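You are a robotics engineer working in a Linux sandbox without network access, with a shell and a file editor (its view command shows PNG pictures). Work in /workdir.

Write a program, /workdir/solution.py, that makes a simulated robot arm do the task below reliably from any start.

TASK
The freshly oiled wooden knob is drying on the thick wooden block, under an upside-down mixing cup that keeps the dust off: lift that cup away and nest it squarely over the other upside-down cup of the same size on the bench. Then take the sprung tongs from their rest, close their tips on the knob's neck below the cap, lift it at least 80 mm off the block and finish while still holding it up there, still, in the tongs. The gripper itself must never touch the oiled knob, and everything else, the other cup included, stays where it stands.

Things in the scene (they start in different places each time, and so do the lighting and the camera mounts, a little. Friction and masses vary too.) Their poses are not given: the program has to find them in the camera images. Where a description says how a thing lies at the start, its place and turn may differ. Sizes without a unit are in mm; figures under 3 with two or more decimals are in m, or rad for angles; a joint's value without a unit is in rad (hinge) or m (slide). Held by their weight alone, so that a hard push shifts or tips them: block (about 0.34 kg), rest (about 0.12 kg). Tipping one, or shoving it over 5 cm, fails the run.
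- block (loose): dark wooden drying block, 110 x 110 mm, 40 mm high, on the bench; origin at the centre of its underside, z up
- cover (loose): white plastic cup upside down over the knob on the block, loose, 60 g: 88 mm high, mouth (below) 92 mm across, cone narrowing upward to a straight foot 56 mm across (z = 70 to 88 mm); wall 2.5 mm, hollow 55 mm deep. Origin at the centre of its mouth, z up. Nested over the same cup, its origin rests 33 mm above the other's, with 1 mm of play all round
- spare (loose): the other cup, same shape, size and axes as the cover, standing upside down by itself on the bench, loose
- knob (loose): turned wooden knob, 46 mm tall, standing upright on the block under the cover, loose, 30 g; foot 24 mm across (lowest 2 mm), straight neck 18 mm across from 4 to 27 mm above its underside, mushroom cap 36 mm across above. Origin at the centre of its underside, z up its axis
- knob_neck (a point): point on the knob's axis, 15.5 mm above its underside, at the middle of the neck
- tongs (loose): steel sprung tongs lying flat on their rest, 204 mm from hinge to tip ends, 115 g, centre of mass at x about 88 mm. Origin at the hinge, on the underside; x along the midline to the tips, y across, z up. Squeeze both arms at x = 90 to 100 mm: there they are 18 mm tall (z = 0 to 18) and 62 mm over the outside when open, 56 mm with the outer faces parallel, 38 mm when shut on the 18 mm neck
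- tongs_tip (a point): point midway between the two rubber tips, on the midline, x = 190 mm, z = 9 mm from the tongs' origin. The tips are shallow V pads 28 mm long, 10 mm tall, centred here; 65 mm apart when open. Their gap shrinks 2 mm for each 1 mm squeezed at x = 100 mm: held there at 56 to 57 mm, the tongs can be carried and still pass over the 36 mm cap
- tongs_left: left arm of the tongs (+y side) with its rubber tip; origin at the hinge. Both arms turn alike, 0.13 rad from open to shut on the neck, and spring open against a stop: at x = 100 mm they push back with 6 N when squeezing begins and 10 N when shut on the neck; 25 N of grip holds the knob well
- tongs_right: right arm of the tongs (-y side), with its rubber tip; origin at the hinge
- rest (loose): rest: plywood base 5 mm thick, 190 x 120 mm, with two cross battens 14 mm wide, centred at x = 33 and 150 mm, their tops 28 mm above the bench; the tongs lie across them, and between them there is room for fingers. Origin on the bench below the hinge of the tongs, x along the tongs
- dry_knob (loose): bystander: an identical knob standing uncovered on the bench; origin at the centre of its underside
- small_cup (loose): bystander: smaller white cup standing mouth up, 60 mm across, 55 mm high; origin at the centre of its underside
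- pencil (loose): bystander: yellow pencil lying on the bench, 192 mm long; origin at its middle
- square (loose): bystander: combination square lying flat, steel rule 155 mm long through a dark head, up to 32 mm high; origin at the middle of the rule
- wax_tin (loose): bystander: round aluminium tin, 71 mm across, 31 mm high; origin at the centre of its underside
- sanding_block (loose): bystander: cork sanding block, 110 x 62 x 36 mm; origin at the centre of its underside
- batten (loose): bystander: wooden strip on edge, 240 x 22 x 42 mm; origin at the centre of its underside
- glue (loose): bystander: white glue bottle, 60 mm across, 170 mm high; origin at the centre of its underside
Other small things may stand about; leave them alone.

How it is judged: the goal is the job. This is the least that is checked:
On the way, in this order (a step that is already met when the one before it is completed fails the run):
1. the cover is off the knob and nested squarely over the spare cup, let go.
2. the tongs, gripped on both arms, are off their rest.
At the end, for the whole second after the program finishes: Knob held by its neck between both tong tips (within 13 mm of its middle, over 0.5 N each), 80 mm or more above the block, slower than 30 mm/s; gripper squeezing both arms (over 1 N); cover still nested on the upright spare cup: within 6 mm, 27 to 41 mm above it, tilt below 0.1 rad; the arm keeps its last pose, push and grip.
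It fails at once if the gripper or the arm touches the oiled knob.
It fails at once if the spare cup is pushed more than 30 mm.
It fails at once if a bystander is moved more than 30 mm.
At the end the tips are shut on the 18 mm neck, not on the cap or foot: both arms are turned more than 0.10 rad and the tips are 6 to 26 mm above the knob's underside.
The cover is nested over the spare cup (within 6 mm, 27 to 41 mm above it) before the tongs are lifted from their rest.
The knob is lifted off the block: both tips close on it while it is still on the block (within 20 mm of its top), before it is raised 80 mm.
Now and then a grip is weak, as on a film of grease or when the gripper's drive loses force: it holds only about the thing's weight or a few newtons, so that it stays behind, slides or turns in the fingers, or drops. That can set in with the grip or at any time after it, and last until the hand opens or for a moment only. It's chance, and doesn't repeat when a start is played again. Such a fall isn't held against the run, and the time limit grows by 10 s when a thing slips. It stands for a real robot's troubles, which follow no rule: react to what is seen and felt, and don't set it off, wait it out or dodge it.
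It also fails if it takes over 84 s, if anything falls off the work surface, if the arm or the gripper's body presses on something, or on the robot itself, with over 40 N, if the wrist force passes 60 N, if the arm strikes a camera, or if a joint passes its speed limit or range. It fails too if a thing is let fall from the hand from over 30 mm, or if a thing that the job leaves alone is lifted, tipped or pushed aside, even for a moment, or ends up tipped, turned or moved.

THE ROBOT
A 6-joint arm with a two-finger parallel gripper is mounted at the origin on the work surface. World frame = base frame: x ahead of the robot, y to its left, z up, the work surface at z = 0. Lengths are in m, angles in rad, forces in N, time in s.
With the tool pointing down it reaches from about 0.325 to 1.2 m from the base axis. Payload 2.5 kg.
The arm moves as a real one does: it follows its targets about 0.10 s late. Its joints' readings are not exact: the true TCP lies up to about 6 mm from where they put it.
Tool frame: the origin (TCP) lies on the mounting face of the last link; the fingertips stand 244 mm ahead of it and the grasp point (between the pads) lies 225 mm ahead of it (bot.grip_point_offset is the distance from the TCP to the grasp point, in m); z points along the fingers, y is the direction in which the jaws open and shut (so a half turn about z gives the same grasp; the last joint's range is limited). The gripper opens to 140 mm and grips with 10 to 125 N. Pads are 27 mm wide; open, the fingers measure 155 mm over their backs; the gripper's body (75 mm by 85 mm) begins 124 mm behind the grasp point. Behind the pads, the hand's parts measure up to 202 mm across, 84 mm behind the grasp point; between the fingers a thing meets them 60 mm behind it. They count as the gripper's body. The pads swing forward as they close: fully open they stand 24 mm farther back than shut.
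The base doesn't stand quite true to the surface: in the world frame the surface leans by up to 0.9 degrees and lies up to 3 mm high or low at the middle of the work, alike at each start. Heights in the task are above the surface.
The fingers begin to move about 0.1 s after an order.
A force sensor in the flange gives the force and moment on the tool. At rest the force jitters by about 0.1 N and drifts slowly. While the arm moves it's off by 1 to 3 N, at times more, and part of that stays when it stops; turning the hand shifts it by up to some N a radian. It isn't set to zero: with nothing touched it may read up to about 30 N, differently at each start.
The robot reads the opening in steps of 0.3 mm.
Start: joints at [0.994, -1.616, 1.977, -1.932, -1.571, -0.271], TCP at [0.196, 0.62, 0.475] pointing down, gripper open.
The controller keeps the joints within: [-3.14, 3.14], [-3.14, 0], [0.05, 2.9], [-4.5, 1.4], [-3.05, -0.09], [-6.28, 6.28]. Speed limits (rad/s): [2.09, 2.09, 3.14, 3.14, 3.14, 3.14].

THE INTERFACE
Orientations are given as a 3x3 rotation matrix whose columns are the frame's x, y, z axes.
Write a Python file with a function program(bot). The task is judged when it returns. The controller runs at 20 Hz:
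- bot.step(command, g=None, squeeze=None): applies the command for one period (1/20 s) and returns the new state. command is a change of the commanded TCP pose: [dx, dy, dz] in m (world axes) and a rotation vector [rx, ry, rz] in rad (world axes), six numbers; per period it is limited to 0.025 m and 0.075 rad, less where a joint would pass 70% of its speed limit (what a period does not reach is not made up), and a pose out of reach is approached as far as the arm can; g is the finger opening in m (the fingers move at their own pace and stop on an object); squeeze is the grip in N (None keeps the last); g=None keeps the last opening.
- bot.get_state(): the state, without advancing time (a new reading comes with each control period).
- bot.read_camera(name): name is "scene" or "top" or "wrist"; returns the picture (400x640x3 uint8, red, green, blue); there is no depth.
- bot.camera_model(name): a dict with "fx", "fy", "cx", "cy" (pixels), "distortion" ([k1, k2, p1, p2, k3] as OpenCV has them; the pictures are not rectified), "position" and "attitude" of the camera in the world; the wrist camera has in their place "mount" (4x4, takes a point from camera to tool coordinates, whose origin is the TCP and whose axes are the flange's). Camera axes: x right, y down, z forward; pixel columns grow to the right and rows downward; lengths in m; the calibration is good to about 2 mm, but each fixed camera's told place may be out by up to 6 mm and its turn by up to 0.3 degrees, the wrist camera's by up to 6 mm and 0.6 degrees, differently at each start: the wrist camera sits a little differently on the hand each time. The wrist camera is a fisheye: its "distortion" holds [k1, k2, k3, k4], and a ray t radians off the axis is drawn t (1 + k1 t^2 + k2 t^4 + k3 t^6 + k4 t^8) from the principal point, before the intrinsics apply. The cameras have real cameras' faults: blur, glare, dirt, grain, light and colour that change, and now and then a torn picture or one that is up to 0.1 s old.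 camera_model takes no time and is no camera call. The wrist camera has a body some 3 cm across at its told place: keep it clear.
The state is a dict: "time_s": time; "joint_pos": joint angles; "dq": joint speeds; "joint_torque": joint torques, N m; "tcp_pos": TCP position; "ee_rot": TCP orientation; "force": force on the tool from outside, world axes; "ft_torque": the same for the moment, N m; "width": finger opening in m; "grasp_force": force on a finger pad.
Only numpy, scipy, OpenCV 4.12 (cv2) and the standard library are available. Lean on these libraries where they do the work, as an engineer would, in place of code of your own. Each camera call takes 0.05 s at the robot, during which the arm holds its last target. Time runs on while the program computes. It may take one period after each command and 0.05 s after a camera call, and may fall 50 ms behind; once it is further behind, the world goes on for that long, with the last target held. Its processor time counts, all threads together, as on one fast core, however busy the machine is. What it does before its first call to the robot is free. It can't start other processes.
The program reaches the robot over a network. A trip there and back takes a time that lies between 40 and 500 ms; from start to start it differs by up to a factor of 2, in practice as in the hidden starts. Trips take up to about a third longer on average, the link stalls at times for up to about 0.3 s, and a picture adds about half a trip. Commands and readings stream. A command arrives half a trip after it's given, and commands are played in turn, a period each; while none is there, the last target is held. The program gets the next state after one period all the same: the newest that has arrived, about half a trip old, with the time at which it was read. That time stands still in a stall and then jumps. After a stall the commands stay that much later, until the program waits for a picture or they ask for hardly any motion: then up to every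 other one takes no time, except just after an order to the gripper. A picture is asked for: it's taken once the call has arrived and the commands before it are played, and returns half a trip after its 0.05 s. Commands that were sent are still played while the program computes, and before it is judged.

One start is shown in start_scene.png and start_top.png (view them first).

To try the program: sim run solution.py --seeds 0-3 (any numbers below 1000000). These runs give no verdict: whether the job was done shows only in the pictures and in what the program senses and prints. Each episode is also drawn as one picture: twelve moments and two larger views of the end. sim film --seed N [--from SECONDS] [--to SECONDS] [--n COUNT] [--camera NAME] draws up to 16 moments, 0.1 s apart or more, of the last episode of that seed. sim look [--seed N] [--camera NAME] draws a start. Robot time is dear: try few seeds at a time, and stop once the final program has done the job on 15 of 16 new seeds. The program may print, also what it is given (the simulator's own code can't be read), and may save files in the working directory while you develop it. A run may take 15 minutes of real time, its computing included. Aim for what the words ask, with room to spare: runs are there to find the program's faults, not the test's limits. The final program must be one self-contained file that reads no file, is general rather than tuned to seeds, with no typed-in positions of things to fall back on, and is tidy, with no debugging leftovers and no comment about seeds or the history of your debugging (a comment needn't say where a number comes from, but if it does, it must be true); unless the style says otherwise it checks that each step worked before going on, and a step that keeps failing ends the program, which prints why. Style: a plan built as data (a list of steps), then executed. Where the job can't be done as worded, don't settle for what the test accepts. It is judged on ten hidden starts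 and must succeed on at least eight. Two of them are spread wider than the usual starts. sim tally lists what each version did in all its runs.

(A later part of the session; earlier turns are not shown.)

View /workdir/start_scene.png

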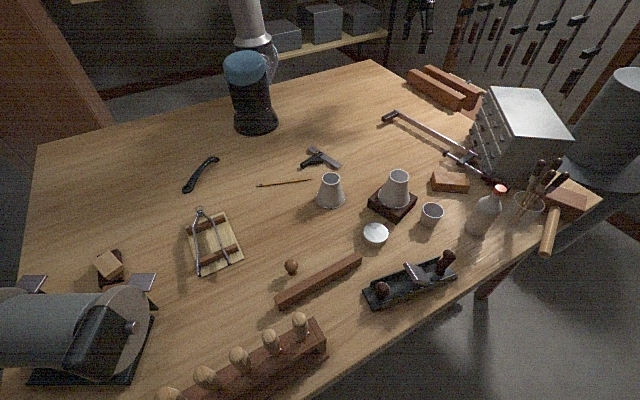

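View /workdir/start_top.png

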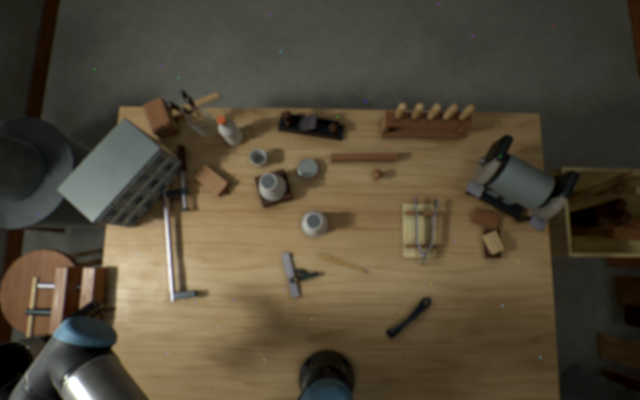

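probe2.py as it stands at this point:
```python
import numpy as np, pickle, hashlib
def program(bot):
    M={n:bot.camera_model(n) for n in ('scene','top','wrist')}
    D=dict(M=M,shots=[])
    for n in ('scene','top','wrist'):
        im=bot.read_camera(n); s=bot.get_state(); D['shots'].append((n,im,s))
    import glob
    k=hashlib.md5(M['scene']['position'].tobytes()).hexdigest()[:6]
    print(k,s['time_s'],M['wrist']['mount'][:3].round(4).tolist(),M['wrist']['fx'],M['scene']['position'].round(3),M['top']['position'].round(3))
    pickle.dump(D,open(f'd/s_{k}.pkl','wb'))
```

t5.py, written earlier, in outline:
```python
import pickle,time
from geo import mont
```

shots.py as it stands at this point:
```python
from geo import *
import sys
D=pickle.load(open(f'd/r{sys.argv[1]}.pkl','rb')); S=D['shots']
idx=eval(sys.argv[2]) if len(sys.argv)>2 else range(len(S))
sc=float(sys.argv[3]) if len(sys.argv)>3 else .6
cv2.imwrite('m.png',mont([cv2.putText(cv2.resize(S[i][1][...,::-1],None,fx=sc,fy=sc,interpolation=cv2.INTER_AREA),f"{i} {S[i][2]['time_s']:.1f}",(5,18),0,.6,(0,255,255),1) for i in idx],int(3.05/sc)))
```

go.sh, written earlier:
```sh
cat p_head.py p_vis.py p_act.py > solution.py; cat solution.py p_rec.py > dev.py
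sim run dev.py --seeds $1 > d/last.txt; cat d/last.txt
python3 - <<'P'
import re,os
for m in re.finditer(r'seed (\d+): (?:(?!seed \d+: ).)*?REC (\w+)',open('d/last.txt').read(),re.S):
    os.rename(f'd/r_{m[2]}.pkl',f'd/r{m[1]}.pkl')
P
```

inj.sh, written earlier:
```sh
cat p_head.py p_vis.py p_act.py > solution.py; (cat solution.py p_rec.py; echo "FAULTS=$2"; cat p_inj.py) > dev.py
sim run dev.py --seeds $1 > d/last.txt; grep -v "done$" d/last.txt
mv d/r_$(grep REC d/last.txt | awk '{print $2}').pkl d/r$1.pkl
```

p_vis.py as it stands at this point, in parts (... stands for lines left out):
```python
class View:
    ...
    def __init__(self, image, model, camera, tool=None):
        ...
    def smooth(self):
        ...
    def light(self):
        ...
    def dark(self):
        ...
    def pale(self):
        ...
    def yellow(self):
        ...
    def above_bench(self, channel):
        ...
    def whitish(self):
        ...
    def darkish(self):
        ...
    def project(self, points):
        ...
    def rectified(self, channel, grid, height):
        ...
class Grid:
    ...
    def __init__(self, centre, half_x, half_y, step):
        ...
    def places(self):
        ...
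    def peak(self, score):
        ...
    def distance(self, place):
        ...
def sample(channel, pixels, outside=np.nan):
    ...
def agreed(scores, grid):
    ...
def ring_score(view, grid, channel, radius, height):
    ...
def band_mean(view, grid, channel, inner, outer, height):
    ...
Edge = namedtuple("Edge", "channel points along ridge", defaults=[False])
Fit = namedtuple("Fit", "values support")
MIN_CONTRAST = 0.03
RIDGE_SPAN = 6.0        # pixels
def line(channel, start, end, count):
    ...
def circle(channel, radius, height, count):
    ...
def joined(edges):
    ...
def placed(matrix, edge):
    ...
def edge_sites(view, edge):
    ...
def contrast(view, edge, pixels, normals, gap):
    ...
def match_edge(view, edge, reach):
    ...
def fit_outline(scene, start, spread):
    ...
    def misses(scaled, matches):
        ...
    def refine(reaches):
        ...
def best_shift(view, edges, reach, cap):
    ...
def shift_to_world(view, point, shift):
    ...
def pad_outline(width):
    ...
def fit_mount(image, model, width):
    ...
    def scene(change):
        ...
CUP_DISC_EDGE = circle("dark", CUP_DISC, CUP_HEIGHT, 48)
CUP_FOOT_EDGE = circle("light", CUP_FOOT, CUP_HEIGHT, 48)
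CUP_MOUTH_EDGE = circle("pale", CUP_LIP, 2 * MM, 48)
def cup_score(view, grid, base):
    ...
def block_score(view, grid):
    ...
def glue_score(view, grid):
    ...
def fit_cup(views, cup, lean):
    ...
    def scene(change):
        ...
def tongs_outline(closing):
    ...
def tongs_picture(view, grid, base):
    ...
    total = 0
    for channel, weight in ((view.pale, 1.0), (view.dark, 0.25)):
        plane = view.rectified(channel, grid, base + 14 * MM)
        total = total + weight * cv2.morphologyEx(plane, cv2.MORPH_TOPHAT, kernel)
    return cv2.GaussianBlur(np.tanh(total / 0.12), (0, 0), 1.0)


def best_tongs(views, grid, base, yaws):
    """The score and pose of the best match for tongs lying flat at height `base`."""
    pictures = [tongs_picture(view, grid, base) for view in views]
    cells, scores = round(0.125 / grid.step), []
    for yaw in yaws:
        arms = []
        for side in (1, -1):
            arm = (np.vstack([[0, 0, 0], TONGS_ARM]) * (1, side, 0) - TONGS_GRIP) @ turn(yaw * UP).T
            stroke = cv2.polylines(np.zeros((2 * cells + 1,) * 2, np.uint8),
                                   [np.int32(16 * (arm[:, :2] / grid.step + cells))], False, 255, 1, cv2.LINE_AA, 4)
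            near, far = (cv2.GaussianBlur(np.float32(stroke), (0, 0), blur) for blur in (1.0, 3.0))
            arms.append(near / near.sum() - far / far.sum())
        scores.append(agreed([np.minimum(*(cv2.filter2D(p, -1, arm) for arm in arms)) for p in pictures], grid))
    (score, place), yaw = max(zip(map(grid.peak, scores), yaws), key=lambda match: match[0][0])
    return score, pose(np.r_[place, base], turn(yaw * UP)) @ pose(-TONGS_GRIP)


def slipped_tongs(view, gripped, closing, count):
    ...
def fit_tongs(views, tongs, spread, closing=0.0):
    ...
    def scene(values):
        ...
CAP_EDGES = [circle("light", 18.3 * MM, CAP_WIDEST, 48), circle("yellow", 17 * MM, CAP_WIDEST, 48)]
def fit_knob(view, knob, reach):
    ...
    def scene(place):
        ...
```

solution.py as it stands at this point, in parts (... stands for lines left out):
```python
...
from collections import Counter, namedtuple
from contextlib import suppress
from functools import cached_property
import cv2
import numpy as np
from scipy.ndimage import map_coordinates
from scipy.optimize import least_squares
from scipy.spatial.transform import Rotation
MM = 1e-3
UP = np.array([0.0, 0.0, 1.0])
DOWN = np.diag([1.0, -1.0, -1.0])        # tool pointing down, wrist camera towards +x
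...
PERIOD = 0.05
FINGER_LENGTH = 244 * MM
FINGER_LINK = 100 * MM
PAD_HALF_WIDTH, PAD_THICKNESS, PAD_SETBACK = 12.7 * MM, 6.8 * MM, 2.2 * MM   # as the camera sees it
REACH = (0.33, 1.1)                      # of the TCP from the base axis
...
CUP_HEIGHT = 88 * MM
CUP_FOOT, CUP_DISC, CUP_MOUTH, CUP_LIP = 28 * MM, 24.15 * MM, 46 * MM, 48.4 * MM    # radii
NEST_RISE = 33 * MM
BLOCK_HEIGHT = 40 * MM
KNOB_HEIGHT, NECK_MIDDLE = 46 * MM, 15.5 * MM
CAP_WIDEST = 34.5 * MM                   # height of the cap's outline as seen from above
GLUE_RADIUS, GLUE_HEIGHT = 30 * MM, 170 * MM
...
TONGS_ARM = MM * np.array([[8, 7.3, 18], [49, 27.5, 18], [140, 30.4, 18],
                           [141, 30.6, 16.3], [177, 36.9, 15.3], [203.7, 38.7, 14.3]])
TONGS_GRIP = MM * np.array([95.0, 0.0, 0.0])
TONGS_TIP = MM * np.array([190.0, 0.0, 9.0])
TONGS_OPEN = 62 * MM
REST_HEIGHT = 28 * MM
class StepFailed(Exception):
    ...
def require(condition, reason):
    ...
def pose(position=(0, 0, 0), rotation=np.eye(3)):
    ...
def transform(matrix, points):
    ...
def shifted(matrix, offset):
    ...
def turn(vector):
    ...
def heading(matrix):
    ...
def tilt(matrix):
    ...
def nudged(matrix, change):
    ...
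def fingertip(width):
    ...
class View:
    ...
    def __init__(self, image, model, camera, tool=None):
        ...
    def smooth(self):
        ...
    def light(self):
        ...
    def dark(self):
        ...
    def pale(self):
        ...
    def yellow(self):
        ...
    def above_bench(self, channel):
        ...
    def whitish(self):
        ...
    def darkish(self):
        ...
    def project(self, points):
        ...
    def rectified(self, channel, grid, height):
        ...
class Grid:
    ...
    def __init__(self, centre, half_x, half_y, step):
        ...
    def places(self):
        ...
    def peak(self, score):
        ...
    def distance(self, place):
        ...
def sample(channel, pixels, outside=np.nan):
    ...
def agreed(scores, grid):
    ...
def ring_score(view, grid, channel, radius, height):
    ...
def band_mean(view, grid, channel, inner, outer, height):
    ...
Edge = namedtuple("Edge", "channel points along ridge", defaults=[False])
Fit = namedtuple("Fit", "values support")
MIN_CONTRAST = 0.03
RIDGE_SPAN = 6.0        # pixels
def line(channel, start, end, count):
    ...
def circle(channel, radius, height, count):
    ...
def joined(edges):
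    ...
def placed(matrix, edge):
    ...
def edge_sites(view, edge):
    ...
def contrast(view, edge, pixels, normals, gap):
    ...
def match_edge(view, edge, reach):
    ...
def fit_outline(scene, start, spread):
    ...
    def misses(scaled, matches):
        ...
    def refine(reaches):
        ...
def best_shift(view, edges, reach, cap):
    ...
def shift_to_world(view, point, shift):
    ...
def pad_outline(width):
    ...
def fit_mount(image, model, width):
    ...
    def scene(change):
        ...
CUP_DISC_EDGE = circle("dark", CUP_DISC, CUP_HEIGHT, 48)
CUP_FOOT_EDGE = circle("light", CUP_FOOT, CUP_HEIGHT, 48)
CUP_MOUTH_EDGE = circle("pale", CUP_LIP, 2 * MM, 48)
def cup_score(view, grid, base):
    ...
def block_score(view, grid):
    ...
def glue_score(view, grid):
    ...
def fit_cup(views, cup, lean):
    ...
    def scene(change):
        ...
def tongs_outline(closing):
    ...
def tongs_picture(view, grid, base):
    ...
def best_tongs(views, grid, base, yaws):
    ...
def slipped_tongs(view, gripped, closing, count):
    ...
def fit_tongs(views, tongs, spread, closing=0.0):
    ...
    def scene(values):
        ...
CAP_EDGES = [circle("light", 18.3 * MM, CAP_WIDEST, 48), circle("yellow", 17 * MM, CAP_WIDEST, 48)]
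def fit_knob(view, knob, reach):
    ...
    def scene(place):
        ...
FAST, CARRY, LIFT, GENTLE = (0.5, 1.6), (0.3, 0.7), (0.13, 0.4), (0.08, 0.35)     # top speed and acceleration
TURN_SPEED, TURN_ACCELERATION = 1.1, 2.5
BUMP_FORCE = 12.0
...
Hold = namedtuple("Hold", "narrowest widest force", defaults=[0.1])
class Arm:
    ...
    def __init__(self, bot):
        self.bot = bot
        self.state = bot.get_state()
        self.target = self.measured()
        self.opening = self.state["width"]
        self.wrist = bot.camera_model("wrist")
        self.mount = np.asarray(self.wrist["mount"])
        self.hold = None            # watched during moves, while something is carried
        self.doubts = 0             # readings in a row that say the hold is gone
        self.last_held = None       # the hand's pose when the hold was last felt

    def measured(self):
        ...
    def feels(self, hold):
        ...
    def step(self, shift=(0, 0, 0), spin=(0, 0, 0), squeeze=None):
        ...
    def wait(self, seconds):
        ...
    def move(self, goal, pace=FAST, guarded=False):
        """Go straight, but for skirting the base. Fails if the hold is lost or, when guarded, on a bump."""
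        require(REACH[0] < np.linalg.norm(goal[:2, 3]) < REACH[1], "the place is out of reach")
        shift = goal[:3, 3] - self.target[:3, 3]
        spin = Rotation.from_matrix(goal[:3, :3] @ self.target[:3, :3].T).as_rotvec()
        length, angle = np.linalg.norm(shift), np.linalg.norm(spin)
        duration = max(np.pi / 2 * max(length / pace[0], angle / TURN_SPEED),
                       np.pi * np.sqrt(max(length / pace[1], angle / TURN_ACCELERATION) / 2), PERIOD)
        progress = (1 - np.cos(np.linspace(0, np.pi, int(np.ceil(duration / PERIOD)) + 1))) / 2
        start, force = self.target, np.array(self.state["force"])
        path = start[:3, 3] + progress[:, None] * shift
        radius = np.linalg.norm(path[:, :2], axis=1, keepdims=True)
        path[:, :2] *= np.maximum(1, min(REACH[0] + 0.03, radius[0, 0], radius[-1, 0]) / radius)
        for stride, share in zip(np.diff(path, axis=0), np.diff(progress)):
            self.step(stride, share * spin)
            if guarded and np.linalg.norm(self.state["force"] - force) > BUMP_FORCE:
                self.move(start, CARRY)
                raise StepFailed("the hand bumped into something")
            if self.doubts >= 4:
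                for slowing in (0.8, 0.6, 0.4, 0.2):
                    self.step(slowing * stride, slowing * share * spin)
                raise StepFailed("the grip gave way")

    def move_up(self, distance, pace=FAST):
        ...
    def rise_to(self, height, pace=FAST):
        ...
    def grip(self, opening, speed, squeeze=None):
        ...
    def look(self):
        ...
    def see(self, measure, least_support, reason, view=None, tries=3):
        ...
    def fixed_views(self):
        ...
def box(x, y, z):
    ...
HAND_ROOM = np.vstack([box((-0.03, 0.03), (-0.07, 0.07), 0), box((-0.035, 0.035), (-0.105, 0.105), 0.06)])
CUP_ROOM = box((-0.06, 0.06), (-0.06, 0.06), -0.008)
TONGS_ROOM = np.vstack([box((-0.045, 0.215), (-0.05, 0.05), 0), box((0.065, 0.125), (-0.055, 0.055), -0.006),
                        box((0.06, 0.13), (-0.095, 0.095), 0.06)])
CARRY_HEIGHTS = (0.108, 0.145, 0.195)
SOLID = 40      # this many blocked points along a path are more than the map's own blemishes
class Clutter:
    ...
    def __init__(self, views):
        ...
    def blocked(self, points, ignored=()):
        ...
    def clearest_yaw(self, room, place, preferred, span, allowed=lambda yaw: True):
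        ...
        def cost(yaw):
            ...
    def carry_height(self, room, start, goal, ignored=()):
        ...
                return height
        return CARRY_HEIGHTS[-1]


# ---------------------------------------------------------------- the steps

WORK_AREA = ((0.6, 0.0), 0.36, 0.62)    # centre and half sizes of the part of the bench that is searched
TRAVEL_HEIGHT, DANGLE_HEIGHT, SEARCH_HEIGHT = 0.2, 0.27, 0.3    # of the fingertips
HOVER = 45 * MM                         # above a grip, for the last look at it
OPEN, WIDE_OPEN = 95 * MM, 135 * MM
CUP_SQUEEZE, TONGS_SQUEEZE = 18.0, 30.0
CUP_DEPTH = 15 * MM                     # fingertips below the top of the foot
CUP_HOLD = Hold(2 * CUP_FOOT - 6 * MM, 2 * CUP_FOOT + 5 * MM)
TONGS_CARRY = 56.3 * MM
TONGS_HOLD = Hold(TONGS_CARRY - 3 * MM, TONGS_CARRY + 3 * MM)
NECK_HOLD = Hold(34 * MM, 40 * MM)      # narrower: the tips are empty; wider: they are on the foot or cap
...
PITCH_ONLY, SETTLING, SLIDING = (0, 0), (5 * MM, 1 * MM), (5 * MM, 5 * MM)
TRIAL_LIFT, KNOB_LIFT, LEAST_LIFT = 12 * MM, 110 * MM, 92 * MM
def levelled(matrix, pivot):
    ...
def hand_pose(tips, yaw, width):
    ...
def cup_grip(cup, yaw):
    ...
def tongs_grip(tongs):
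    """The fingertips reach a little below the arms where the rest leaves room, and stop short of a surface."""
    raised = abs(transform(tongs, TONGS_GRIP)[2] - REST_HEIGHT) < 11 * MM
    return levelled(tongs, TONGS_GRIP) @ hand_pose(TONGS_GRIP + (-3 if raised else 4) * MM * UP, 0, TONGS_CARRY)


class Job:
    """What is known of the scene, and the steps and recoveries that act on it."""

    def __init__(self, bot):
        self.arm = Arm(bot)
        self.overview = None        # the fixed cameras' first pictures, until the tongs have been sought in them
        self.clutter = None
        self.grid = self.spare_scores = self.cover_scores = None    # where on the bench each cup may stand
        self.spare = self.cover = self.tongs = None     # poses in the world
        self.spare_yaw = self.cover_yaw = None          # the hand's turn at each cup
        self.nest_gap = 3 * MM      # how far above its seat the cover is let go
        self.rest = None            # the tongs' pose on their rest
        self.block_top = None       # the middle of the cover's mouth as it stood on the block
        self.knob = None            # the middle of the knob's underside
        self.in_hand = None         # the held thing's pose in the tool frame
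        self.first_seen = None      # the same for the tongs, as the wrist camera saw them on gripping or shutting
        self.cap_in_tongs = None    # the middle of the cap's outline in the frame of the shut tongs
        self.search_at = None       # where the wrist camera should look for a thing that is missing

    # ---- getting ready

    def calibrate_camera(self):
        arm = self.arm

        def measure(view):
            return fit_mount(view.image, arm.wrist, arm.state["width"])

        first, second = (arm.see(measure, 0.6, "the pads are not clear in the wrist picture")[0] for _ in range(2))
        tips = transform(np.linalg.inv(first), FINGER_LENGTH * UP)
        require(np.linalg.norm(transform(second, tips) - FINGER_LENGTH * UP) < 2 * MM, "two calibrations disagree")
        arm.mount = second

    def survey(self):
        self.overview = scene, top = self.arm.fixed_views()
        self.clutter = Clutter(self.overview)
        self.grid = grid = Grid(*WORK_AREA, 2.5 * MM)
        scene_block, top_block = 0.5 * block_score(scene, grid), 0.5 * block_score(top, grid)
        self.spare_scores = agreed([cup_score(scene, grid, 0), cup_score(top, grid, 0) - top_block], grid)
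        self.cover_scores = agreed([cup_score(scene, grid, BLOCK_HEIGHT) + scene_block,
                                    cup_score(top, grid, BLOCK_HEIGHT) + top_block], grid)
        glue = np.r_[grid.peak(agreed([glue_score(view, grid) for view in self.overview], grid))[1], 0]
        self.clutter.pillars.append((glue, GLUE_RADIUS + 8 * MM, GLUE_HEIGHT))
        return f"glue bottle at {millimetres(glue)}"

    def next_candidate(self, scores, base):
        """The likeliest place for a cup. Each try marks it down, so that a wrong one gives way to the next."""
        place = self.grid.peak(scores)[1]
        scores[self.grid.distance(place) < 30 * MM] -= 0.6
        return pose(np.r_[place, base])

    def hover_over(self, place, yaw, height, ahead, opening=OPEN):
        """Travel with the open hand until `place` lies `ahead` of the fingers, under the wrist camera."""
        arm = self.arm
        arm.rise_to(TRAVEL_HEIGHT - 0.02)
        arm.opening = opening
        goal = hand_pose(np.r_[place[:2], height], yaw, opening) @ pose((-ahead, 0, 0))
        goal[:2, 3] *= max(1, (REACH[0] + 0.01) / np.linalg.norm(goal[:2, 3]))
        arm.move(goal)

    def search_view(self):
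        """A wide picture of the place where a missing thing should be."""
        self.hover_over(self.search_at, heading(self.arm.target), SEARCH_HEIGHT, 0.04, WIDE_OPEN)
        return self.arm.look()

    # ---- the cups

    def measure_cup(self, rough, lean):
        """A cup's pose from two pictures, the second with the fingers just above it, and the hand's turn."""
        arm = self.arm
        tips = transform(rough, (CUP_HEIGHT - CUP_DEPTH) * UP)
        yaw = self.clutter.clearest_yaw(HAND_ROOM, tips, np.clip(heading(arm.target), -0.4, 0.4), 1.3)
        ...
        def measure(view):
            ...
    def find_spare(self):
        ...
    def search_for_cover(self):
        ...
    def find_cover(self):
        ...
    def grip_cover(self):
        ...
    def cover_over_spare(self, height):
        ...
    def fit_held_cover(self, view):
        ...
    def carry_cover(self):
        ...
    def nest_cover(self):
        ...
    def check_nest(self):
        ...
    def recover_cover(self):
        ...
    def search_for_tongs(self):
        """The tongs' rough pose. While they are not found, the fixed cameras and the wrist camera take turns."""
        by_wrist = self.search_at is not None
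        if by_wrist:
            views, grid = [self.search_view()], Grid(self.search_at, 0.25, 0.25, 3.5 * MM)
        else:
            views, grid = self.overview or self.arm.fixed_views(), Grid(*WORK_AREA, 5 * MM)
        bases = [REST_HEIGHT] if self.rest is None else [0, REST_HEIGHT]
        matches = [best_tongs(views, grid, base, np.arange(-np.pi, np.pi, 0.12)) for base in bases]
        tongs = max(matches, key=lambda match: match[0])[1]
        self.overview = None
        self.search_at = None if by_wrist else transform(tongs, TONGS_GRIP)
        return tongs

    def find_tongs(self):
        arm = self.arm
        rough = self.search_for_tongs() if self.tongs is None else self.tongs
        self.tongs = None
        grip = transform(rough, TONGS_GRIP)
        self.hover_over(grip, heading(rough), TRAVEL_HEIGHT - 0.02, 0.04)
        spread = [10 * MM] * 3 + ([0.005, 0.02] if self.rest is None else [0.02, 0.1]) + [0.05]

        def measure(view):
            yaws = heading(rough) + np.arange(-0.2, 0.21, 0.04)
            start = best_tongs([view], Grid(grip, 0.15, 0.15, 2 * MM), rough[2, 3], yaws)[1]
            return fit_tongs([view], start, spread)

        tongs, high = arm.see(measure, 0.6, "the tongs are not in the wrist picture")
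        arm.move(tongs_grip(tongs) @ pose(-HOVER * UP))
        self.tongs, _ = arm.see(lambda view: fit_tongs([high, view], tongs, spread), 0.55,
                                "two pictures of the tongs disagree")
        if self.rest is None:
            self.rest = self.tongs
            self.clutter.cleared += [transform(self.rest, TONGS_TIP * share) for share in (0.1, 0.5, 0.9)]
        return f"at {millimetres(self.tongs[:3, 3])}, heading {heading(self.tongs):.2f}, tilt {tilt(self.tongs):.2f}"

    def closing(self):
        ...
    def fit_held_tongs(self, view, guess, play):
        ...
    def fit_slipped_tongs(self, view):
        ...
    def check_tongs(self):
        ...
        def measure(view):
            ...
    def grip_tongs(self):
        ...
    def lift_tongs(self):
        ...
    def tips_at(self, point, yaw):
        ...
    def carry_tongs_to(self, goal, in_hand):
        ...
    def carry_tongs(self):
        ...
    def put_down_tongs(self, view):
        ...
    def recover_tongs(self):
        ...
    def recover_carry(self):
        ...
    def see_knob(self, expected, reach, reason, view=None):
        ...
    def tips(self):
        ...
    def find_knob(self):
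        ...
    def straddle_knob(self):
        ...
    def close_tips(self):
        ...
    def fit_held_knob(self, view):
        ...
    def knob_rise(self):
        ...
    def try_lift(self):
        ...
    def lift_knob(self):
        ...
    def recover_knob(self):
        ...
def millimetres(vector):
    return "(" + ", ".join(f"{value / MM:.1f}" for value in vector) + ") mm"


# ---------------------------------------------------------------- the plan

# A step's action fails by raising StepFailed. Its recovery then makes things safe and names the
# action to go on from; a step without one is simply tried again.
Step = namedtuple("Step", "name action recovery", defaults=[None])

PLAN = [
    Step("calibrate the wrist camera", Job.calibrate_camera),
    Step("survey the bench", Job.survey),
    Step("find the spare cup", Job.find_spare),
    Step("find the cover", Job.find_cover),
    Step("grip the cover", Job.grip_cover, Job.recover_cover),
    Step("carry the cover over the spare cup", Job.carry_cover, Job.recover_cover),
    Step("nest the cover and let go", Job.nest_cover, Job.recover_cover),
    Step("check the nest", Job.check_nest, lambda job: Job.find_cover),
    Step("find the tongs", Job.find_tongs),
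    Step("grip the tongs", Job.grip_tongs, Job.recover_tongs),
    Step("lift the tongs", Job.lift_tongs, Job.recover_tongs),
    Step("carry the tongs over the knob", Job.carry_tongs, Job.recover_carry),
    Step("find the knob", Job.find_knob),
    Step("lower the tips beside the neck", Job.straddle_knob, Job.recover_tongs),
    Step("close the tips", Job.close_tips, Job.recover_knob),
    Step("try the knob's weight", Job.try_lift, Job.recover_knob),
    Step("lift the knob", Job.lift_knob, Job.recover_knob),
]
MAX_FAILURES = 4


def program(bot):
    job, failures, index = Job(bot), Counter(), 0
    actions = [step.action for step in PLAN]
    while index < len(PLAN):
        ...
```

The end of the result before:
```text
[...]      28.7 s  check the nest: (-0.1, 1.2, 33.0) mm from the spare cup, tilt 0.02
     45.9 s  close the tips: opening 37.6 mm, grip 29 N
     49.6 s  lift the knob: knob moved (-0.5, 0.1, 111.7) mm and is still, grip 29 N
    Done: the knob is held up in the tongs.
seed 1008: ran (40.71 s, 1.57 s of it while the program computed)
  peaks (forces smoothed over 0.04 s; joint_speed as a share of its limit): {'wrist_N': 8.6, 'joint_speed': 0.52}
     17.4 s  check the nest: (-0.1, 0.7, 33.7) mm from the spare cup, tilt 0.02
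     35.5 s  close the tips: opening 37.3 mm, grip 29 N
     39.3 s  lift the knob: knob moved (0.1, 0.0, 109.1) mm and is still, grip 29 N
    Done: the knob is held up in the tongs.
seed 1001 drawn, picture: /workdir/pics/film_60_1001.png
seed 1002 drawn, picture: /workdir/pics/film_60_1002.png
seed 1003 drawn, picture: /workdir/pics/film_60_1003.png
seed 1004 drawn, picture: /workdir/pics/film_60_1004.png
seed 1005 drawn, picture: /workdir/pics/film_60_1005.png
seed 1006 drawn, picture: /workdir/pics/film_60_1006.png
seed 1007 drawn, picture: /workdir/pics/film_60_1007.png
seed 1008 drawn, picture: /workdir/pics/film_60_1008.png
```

```bash
cd /workdir; grep -A10 "seed 1007: ran" d/f1.txt; sim run probe2.py --seeds 1007 >/dev/null; mv d/s_*.pkl d/s16.pkl; cat > t25.py <<'E'
from t5 import *
D=pickle.load(open('d/s16.pkl','rb')); V=[fixed(D,0),fixed(D,1)]; g=Grid((.6,0),.36,.62,.0025)
a,b=[cup_score(v,g,.04) for v in V]; ba,bb=[.5*block_score(v,g) for v in V]; sc=agreed([a+ba,b+bb],g)
o=[v.image[...,::-1].copy() for v in V]
for k in range(5):
    v,p=g.peak(sc); m=g.distance(p)<.001; m2=g.distance(p)<.009; print(p,v,a[m],ba[m],b[m2].max(),bb[m2].max()); sc[g.distance(p)<.03]=-9
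    for w,im in zip(V,o): u=np.int32(w.project(CUP_FOOT_EDGE.points+np.r_[p,.04])); cv2.polylines(im,[u],True,(0,0,255)); cv2.putText(im,str(k),tuple(u[0]),0,.4,(255,0,0))
cv2.imwrite('m.png',cv2.resize(np.hstack(o),None,fx=1.5,fy=1.5))
E
python3 t25.py
```

View /workdir/m.png

View /workdir/pics/film_60_1007.png

```text
seed 1007: ran (51.03 s, 1.77 s of it while the program computed)
  peaks (forces smoothed over 0.04 s; joint_speed as a share of its limit): {'wrist_N': 7.75, 'joint_speed': 0.55}
  printed:
      1.1 s  calibrate the wrist camera: done
      1.1 s  survey the bench: glue bottle at (767.5, 322.5, 0.0) mm
      5.8 s  find the spare cup: at (578.4, -10.9, 3.3) mm
      8.9 s  find the cover: FAILED, no cup is in the wrist picture
     12.0 s  find the cover: FAILED, no cup is in the wrist picture
     15.5 s  find the cover: FAILED, no cup is in the wrist picture
     19.3 s  find the cover: at (616.9, 312.9, 41.6) mm, tilt 0.02
     21.3 s  grip the cover: done
[0.56 0.  ] 2.5589862 [0.65] [0.01] 1.8802114 0.025293652
[0.66 0.28] 2.0953865 [1.05] [0.05] 0.9546617 0.04160353
[0.7  0.19] 2.056395 [0.66] [0.01] 1.3909774 0.013580006
[ 0.62 -0.22] 1.9947419 [0.79] [0.06] 1.1297269 0.03407584
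[0.6  0.32] 1.8445482 [0.27] [-0.02] 1.4830499 0.10515
```

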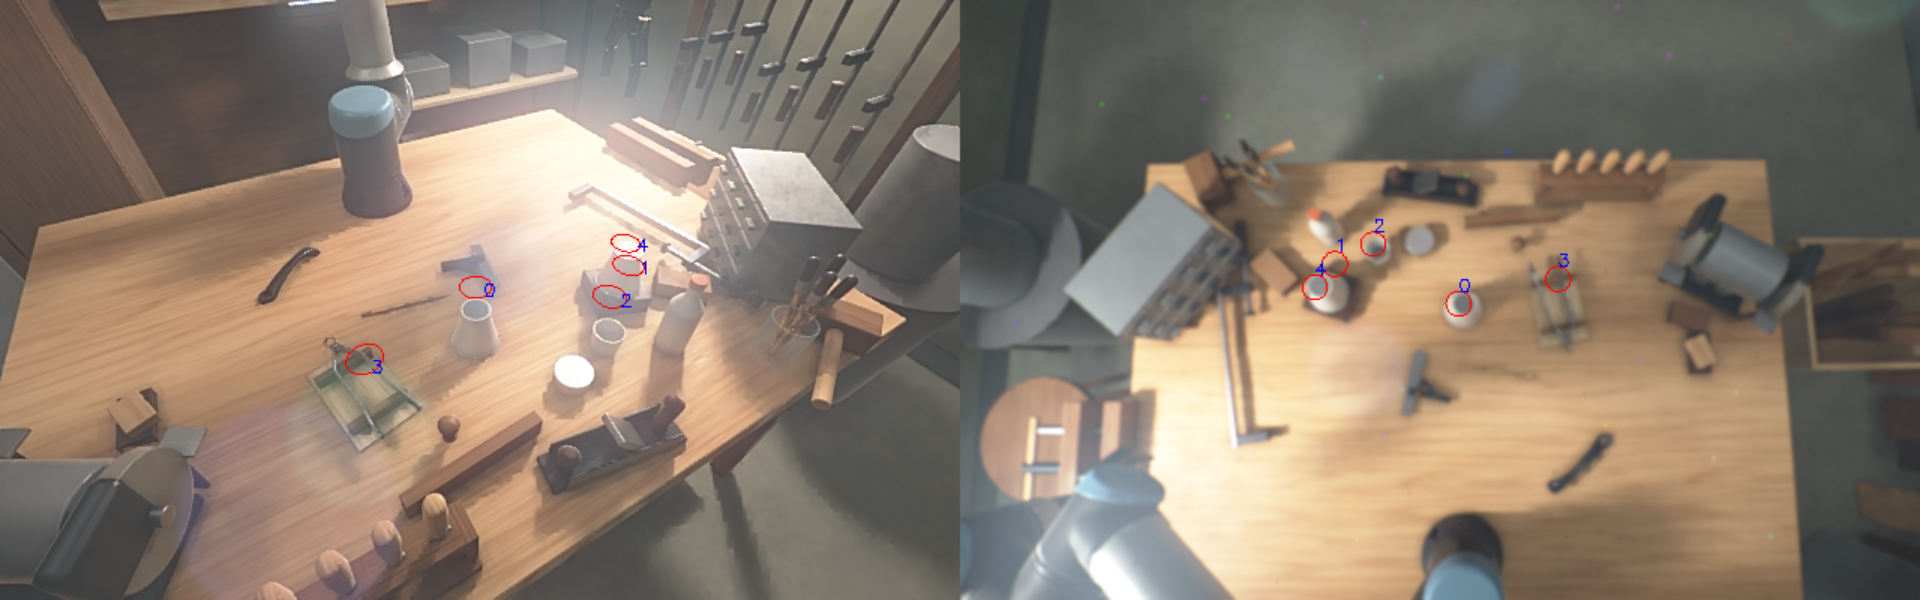

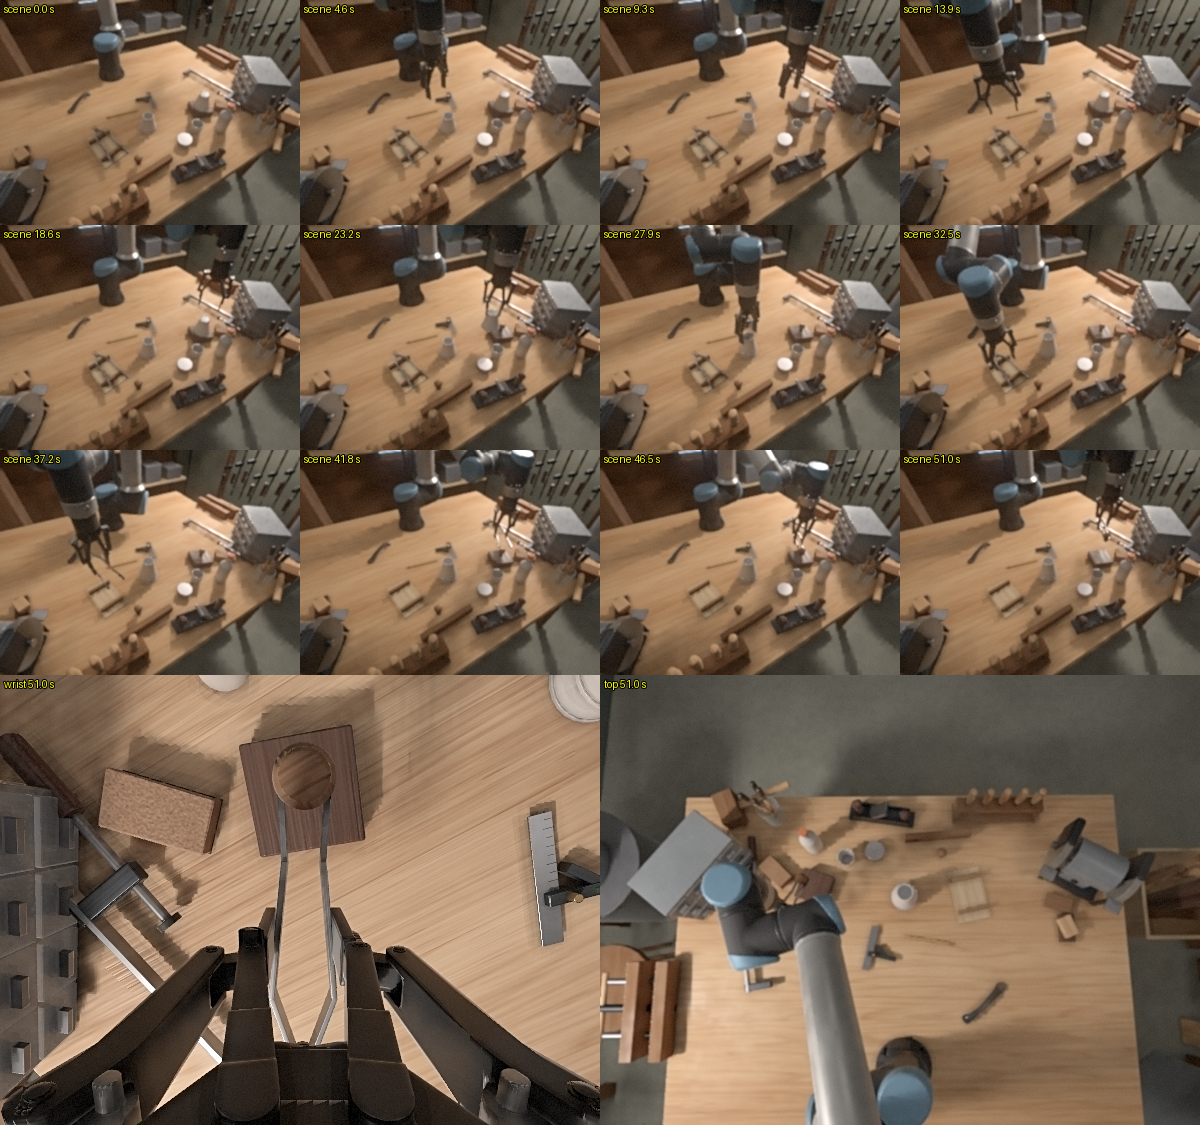

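```bash
cd /workdir; python3 - <<'E'
def rep(a,b,n=1):
    global s
    assert s.count(a)==n,(s.count(a),a); s=s.replace(a,b)
s=open('p_vis.py').read()
rep('''def best_tongs(views, grid, base, yaws):
    """The score and pose of the best match for tongs lying flat at height `base`."""''','''def best_tongs(views, grid, base, yaws, tried=()):
    """The score and pose of the best match for tongs lying flat at height `base`, marking down places `tried`."""''')
rep('''    cells, scores = round(0.125 / grid.step), []
''','''    for place in tried:
        for picture in pictures:
            picture[grid.distance(place) < 0.12] *= 0.5
    cells, scores = round(0.125 / grid.step), []
''')
open('p_vis.py','w').write(s)
s=open('p_act.py').read()
rep('''        self.mount = np.asarray(self.wrist["mount"])
''','''        self.mount = np.asarray(self.wrist["mount"])
        self.scene_camera = np.asarray(bot.camera_model("scene")["position"])
''')
rep('''"the place is out of reach")
''','''"the place is out of reach")
        require(np.linalg.norm(goal[:2, 3] - self.scene_camera[:2]) > 0.22, "the place is too near the scene camera")
''')
rep("TRAVEL_HEIGHT, DANGLE_HEIGHT, SEARCH_HEIGHT = 0.2, 0.27, 0.3    # of the fingertips","TRAVEL_HEIGHT, DANGLE_HEIGHT, SEARCH_HEIGHT, SURVEY_HEIGHT = 0.2, 0.27, 0.3, 0.42   # of the fingertips")
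rep('''    # ---- the cups
''','''    def add_wrist_survey(self, scores, base):
        """Glare can hide a cup from the fixed cameras: add what the wrist camera sees around the next best place."""
        place = self.grid.peak(scores)[1]
        self.hover_over((place + WORK_AREA[0]) / 2, 0, SURVEY_HEIGHT, 0, WIDE_OPEN)
        scores[:] = agreed([scores, 3 * np.maximum(0, cup_score(self.arm.look(), self.grid, base) - 1.1)], self.grid)

    def recover_spare_search(self):
        self.add_wrist_survey(self.spare_scores, 0)
        return Job.find_spare

    def recover_cover_search(self):
        if self.block_top is None:
            self.add_wrist_survey(self.cover_scores, BLOCK_HEIGHT)
        return Job.find_cover

    # ---- the cups
''')
rep('Job.find_spare),','Job.find_spare, Job.recover_spare_search),'); rep('"find the cover", Job.find_cover),','"find the cover", Job.find_cover, Job.recover_cover_search),')
rep("np.arange(-np.pi, np.pi, 0.12)) for base in bases]","np.arange(-np.pi, np.pi, 0.12), tried) for base in bases]")
rep('''        bases = [REST_HEIGHT] if self.rest is None else [0, REST_HEIGHT]
''','''        bases = [REST_HEIGHT] if self.rest is None else [0, REST_HEIGHT]
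        tried = [] if by_wrist else self.tongs_tried
''')
rep('''        self.overview = None
        self.search_at = None if by_wrist else transform(tongs, TONGS_GRIP)
''','''        self.overview = self.search_at = None
        if not by_wrist:
            self.search_at = transform(tongs, TONGS_GRIP)
            self.tongs_tried.append(self.search_at)
''')
rep('''        if self.rest is None:
            self.rest = self.tongs
''','''        self.tongs_tried = []
        if self.rest is None:
            self.rest = self.tongs
''')
rep('''        self.rest = None  ''','''        self.tongs_tried = []       # places that the fixed cameras have suggested for the tongs
        self.rest = None  ''')
rep("MAX_FAILURES = 4","MAX_FAILURES = 5")
open('p_act.py','w').write(s)
E
bash go.sh 1007 | head -14
bash inj.sh 28 "[]; _s=Job.survey
def _b(j):
    _s(j); j.spare_scores[j.grid.distance(j.grid.peak(j.spare_scores)[1])<.06]-=1.6
    for v in j.overview:
        v.__dict__['pale']=v.pale.copy(); v.__dict__['dark']=v.dark.copy(); P=best_tongs([v],Grid(*WORK_AREA,.005),.028,np.arange(-1,1,.12))[1]; u=np.int32(v.project(transform(P,TONGS_GRIP))); b=(slice(u[1]-50,u[1]+50),slice(u[0]-50,u[0]+50)); v.pale[b]=v.pale[b].mean(); v.dark[b]=v.dark[b].mean()
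PLAN[1]=PLAN[1]._replace(action=_b)"
```

```text
seed 1007: ran (45.08 s, 1.63 s of it while the program computed)
  peaks (forces smoothed over 0.04 s; joint_speed as a share of its limit): {'wrist_N': 7.63, 'joint_speed': 0.55}
  printed:
      1.1 s  calibrate the wrist camera: done
      1.1 s  survey the bench: glue bottle at (767.5, 322.5, 0.0) mm
      5.9 s  find the spare cup: at (578.5, -11.0, 3.3) mm
      9.1 s  find the cover: FAILED, no cup is in the wrist picture
     13.7 s  find the cover: at (616.2, 311.3, 41.9) mm, tilt 0.02
     15.8 s  grip the cover: done
     19.1 s  carry the cover over the spare cup: at height 108 mm, shifted 1.7 mm in the fingers
     21.8 s  nest the cover and let go: done
     22.8 s  check the nest: (0.1, 1.1, 33.6) mm from the spare cup, tilt 0.02
     26.3 s  find the tongs: at (494.8, -257.1, 31.3) mm, heading 0.24, tilt 0.03
     28.5 s  grip the tongs: tips at (95.2, 0.0, 231.5) mm in the tool frame
seed 28: stopped at 84.00 s: out of time (84.0 s, 2.73 s of it while the program computed)
  peaks (forces smoothed over 0.04 s; joint_speed as a share of its limit): {'wrist_N': 6.38, 'joint_speed': 0.62}
  printed:
      4.8 s  find the spare cup: FAILED, what is there is not of the cup's height
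      9.9 s  find the spare cup: at (604.0, 316.2, 2.5) mm
     13.0 s  find the cover: at (694.5, 58.2, 45.4) mm, tilt 0.02
     18.1 s  carry the cover over the spare cup: at height 108 mm, shifted 1.3 mm in the fingers
     21.8 s  check the nest: (-0.1, 0.7, 31.9) mm from the spare cup, tilt 0.03
     27.5 s  find the tongs: FAILED, the tongs are not in the wrist picture
     34.3 s  find the tongs: FAILED, the tongs are not in the wrist picture
     41.5 s  find the tongs: at (278.2, -344.3, 31.2) mm, heading -0.41, tilt 0.05
     48.5 s  grip the tongs: FAILED, the fingers did not squeeze the tongs
     55.6 s  find the tongs: at (278.1, -344.8, 30.6) mm, heading -0.41, tilt 0.06
     62.5 s  grip the tongs: FAILED, the fingers did not squeeze the tongs
     69.6 s  find the tongs: at (278.3, -344.9, 30.7) mm, heading -0.41, tilt 0.05
     76.5 s  grip the tongs: FAILED, the fingers did not squeeze the tongs
     83.5 s  find the tongs: at (278.4, -345.0, 30.7) mm, heading -0.41, tilt 0.05
    REC f7787d
seed 28 drawn, picture: /workdir/pics/film_63_28.png
1 run
```

```bash
cd /workdir; python3 - <<'E'
import pickle,numpy as np
np.set_printoptions(precision=3,suppress=True,linewidth=170)
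D=pickle.load(open('d/r28.pkl','rb'))
for i,(n,im,st) in enumerate(D['shots']):
    if 22<st['time_s']<56: print(i,n,st['time_s'],st['tcp_pos'],st['joint_pos'],np.abs(st['dq']).max().round(3),round(st['width'],4),round(st['grasp_force'],1),st['ee_rot'][:,2])
E
python3 shots.py 28 "range(17,37)"
```

View /workdir/m.png

```text
14 wrist 26.1833 [ 0.862 -0.004  0.415] [-0.208 -1.237  1.65  -1.984 -1.571 -2.346] 0.001 0.095 0.0 [ 0.  0. -1.]
15 wrist 26.8333 [ 0.861 -0.004  0.415] [-0.208 -1.237  1.65  -1.984 -1.571 -2.346] 0.001 0.095 0.0 [ 0.  0. -1.]
16 wrist 27.4833 [ 0.861 -0.004  0.415] [-0.208 -1.237  1.65  -1.984 -1.571 -2.346] 0.001 0.095 0.0 [ 0.  0. -1.]
17 wrist 28.7667 [ 0.862 -0.004  0.522] [-0.208 -1.293  1.526 -1.804 -1.571 -2.346] 0.001 0.135 0.0 [ 0.  0. -1.]
18 wrist 32.9917 [0.784 0.054 0.415] [-0.154 -1.353  1.803 -2.021 -1.571 -4.736] 0.0 0.095 0.0 [ 0. -0. -1.]
19 wrist 33.6583 [0.784 0.054 0.415] [-0.154 -1.353  1.803 -2.021 -1.571 -4.736] 0.001 0.095 0.0 [-0.  0. -1.]
20 wrist 34.3167 [0.784 0.054 0.415] [-0.154 -1.353  1.803 -2.021 -1.571 -4.736] 0.001 0.095 0.0 [-0. -0. -1.]
21 scene 34.5667 [0.784 0.054 0.415] [-0.154 -1.353  1.803 -2.021 -1.571 -4.736] 0.001 0.095 0.0 [-0.  0. -1.]
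22 top 34.7417 [0.784 0.054 0.415] [-0.154 -1.353  1.803 -2.021 -1.571 -4.736] 0.001 0.095 0.0 [-0. -0. -1.]
23 wrist 37.7083 [ 0.485 -0.178  0.411] [-0.652 -1.799  2.257 -2.027 -1.758 -6.28 ] 0.001 0.095 0.0 [-0.114 -0.146 -0.983]
24 wrist 38.075 [ 0.485 -0.178  0.411] [-0.652 -1.799  2.257 -2.027 -1.758 -6.28 ] 0.001 0.095 0.0 [-0.114 -0.147 -0.983]
25 wrist 38.4667 [ 0.485 -0.178  0.411] [-0.652 -1.799  2.257 -2.027 -1.758 -6.28 ] 0.001 0.095 0.0 [-0.114 -0.146 -0.983]
26 wrist 38.8417 [ 0.485 -0.178  0.411] [-0.652 -1.799  2.257 -2.027 -1.758 -6.28 ] 0.002 0.095 0.0 [-0.114 -0.147 -0.983]
27 wrist 40.4 [ 0.513 -0.211  0.307] [-0.67  -1.603  2.307 -2.25  -1.749 -6.28 ] 0.002 0.095 0.0 [-0.129 -0.124 -0.984]
28 wrist 40.7667 [ 0.513 -0.211  0.307] [-0.67  -1.603  2.307 -2.25  -1.749 -6.28 ] 0.001 0.095 0.0 [-0.129 -0.124 -0.984]
29 wrist 41.1333 [ 0.513 -0.211  0.307] [-0.67  -1.603  2.307 -2.25  -1.749 -6.28 ] 0.001 0.095 0.0 [-0.129 -0.124 -0.984]
30 wrist 41.4917 [ 0.513 -0.211  0.307] [-0.67  -1.603  2.307 -2.25  -1.749 -6.28 ] 0.001 0.095 0.0 [-0.129 -0.124 -0.984]
31 wrist 47.3583 [ 0.512 -0.216  0.261] [-0.68  -1.531  2.344 -2.36  -1.746 -6.28 ] 0.002 0.0562 0.0 [-0.128 -0.121 -0.984]
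32 wrist 47.6917 [ 0.512 -0.216  0.261] [-0.68  -1.531  2.344 -2.36  -1.746 -6.28 ] 0.002 0.0562 0.0 [-0.129 -0.121 -0.984]
33 wrist 48.1083 [ 0.512 -0.216  0.261] [-0.68  -1.531  2.344 -2.36  -1.746 -6.28 ] 0.001 0.0562 0.0 [-0.128 -0.121 -0.984]
34 wrist 48.4667 [ 0.512 -0.216  0.261] [-0.68  -1.531  2.344 -2.36  -1.746 -6.28 ] 0.001 0.0562 0.0 [-0.128 -0.121 -0.984]
35 wrist 49.6583 [ 0.512 -0.216  0.261] [-0.68  -1.531  2.344 -2.36  -1.746 -6.28 ] 0.003 0.095 0.0 [-0.129 -0.121 -0.984]
36 wrist 51.8333 [ 0.482 -0.194  0.407] [-0.681 -1.787  2.25  -2.009 -1.754 -6.28 ] 0.001 0.095 0.0 [-0.133 -0.126 -0.983]
37 wrist 52.2083 [ 0.482 -0.194  0.407] [-0.681 -1.787  2.25  -2.009 -1.754 -6.28 ] 0.001 0.095 0.0 [-0.133 -0.126 -0.983]
38 wrist 52.5833 [ 0.482 -0.194  0.407] [-0.681 -1.787  2.25  -2.009 -1.754 -6.28 ] 0.002 0.095 0.0 [-0.133 -0.126 -0.983]
39 wrist 52.9417 [ 0.482 -0.194  0.407] [-0.681 -1.787  2.25  -2.009 -1.754 -6.28 ] 0.001 0.095 0.0 [-0.133 -0.126 -0.983]
40 wrist 54.4917 [ 0.513 -0.215  0.306] [-0.676 -1.598  2.304 -2.253 -1.748 -6.28 ] 0.001 0.095 0.0 [-0.129 -0.122 -0.984]
41 wrist 54.8583 [ 0.513 -0.215  0.306] [-0.676 -1.598  2.304 -2.253 -1.748 -6.28 ] 0.001 0.095 0.0 [-0.129 -0.122 -0.984]
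42 wrist 55.225 [ 0.513 -0.215  0.306] [-0.676 -1.598  2.304 -2.253 -1.748 -6.28 ] 0.001 0.095 0.0 [-0.129 -0.122 -0.984]
43 wrist 55.5833 [ 0.513 -0.215  0.306] [-0.676 -1.598  2.304 -2.253 -1.748 -6.28 ] 0.001 0.095 0.0 [-0.129 -0.122 -0.984]
```

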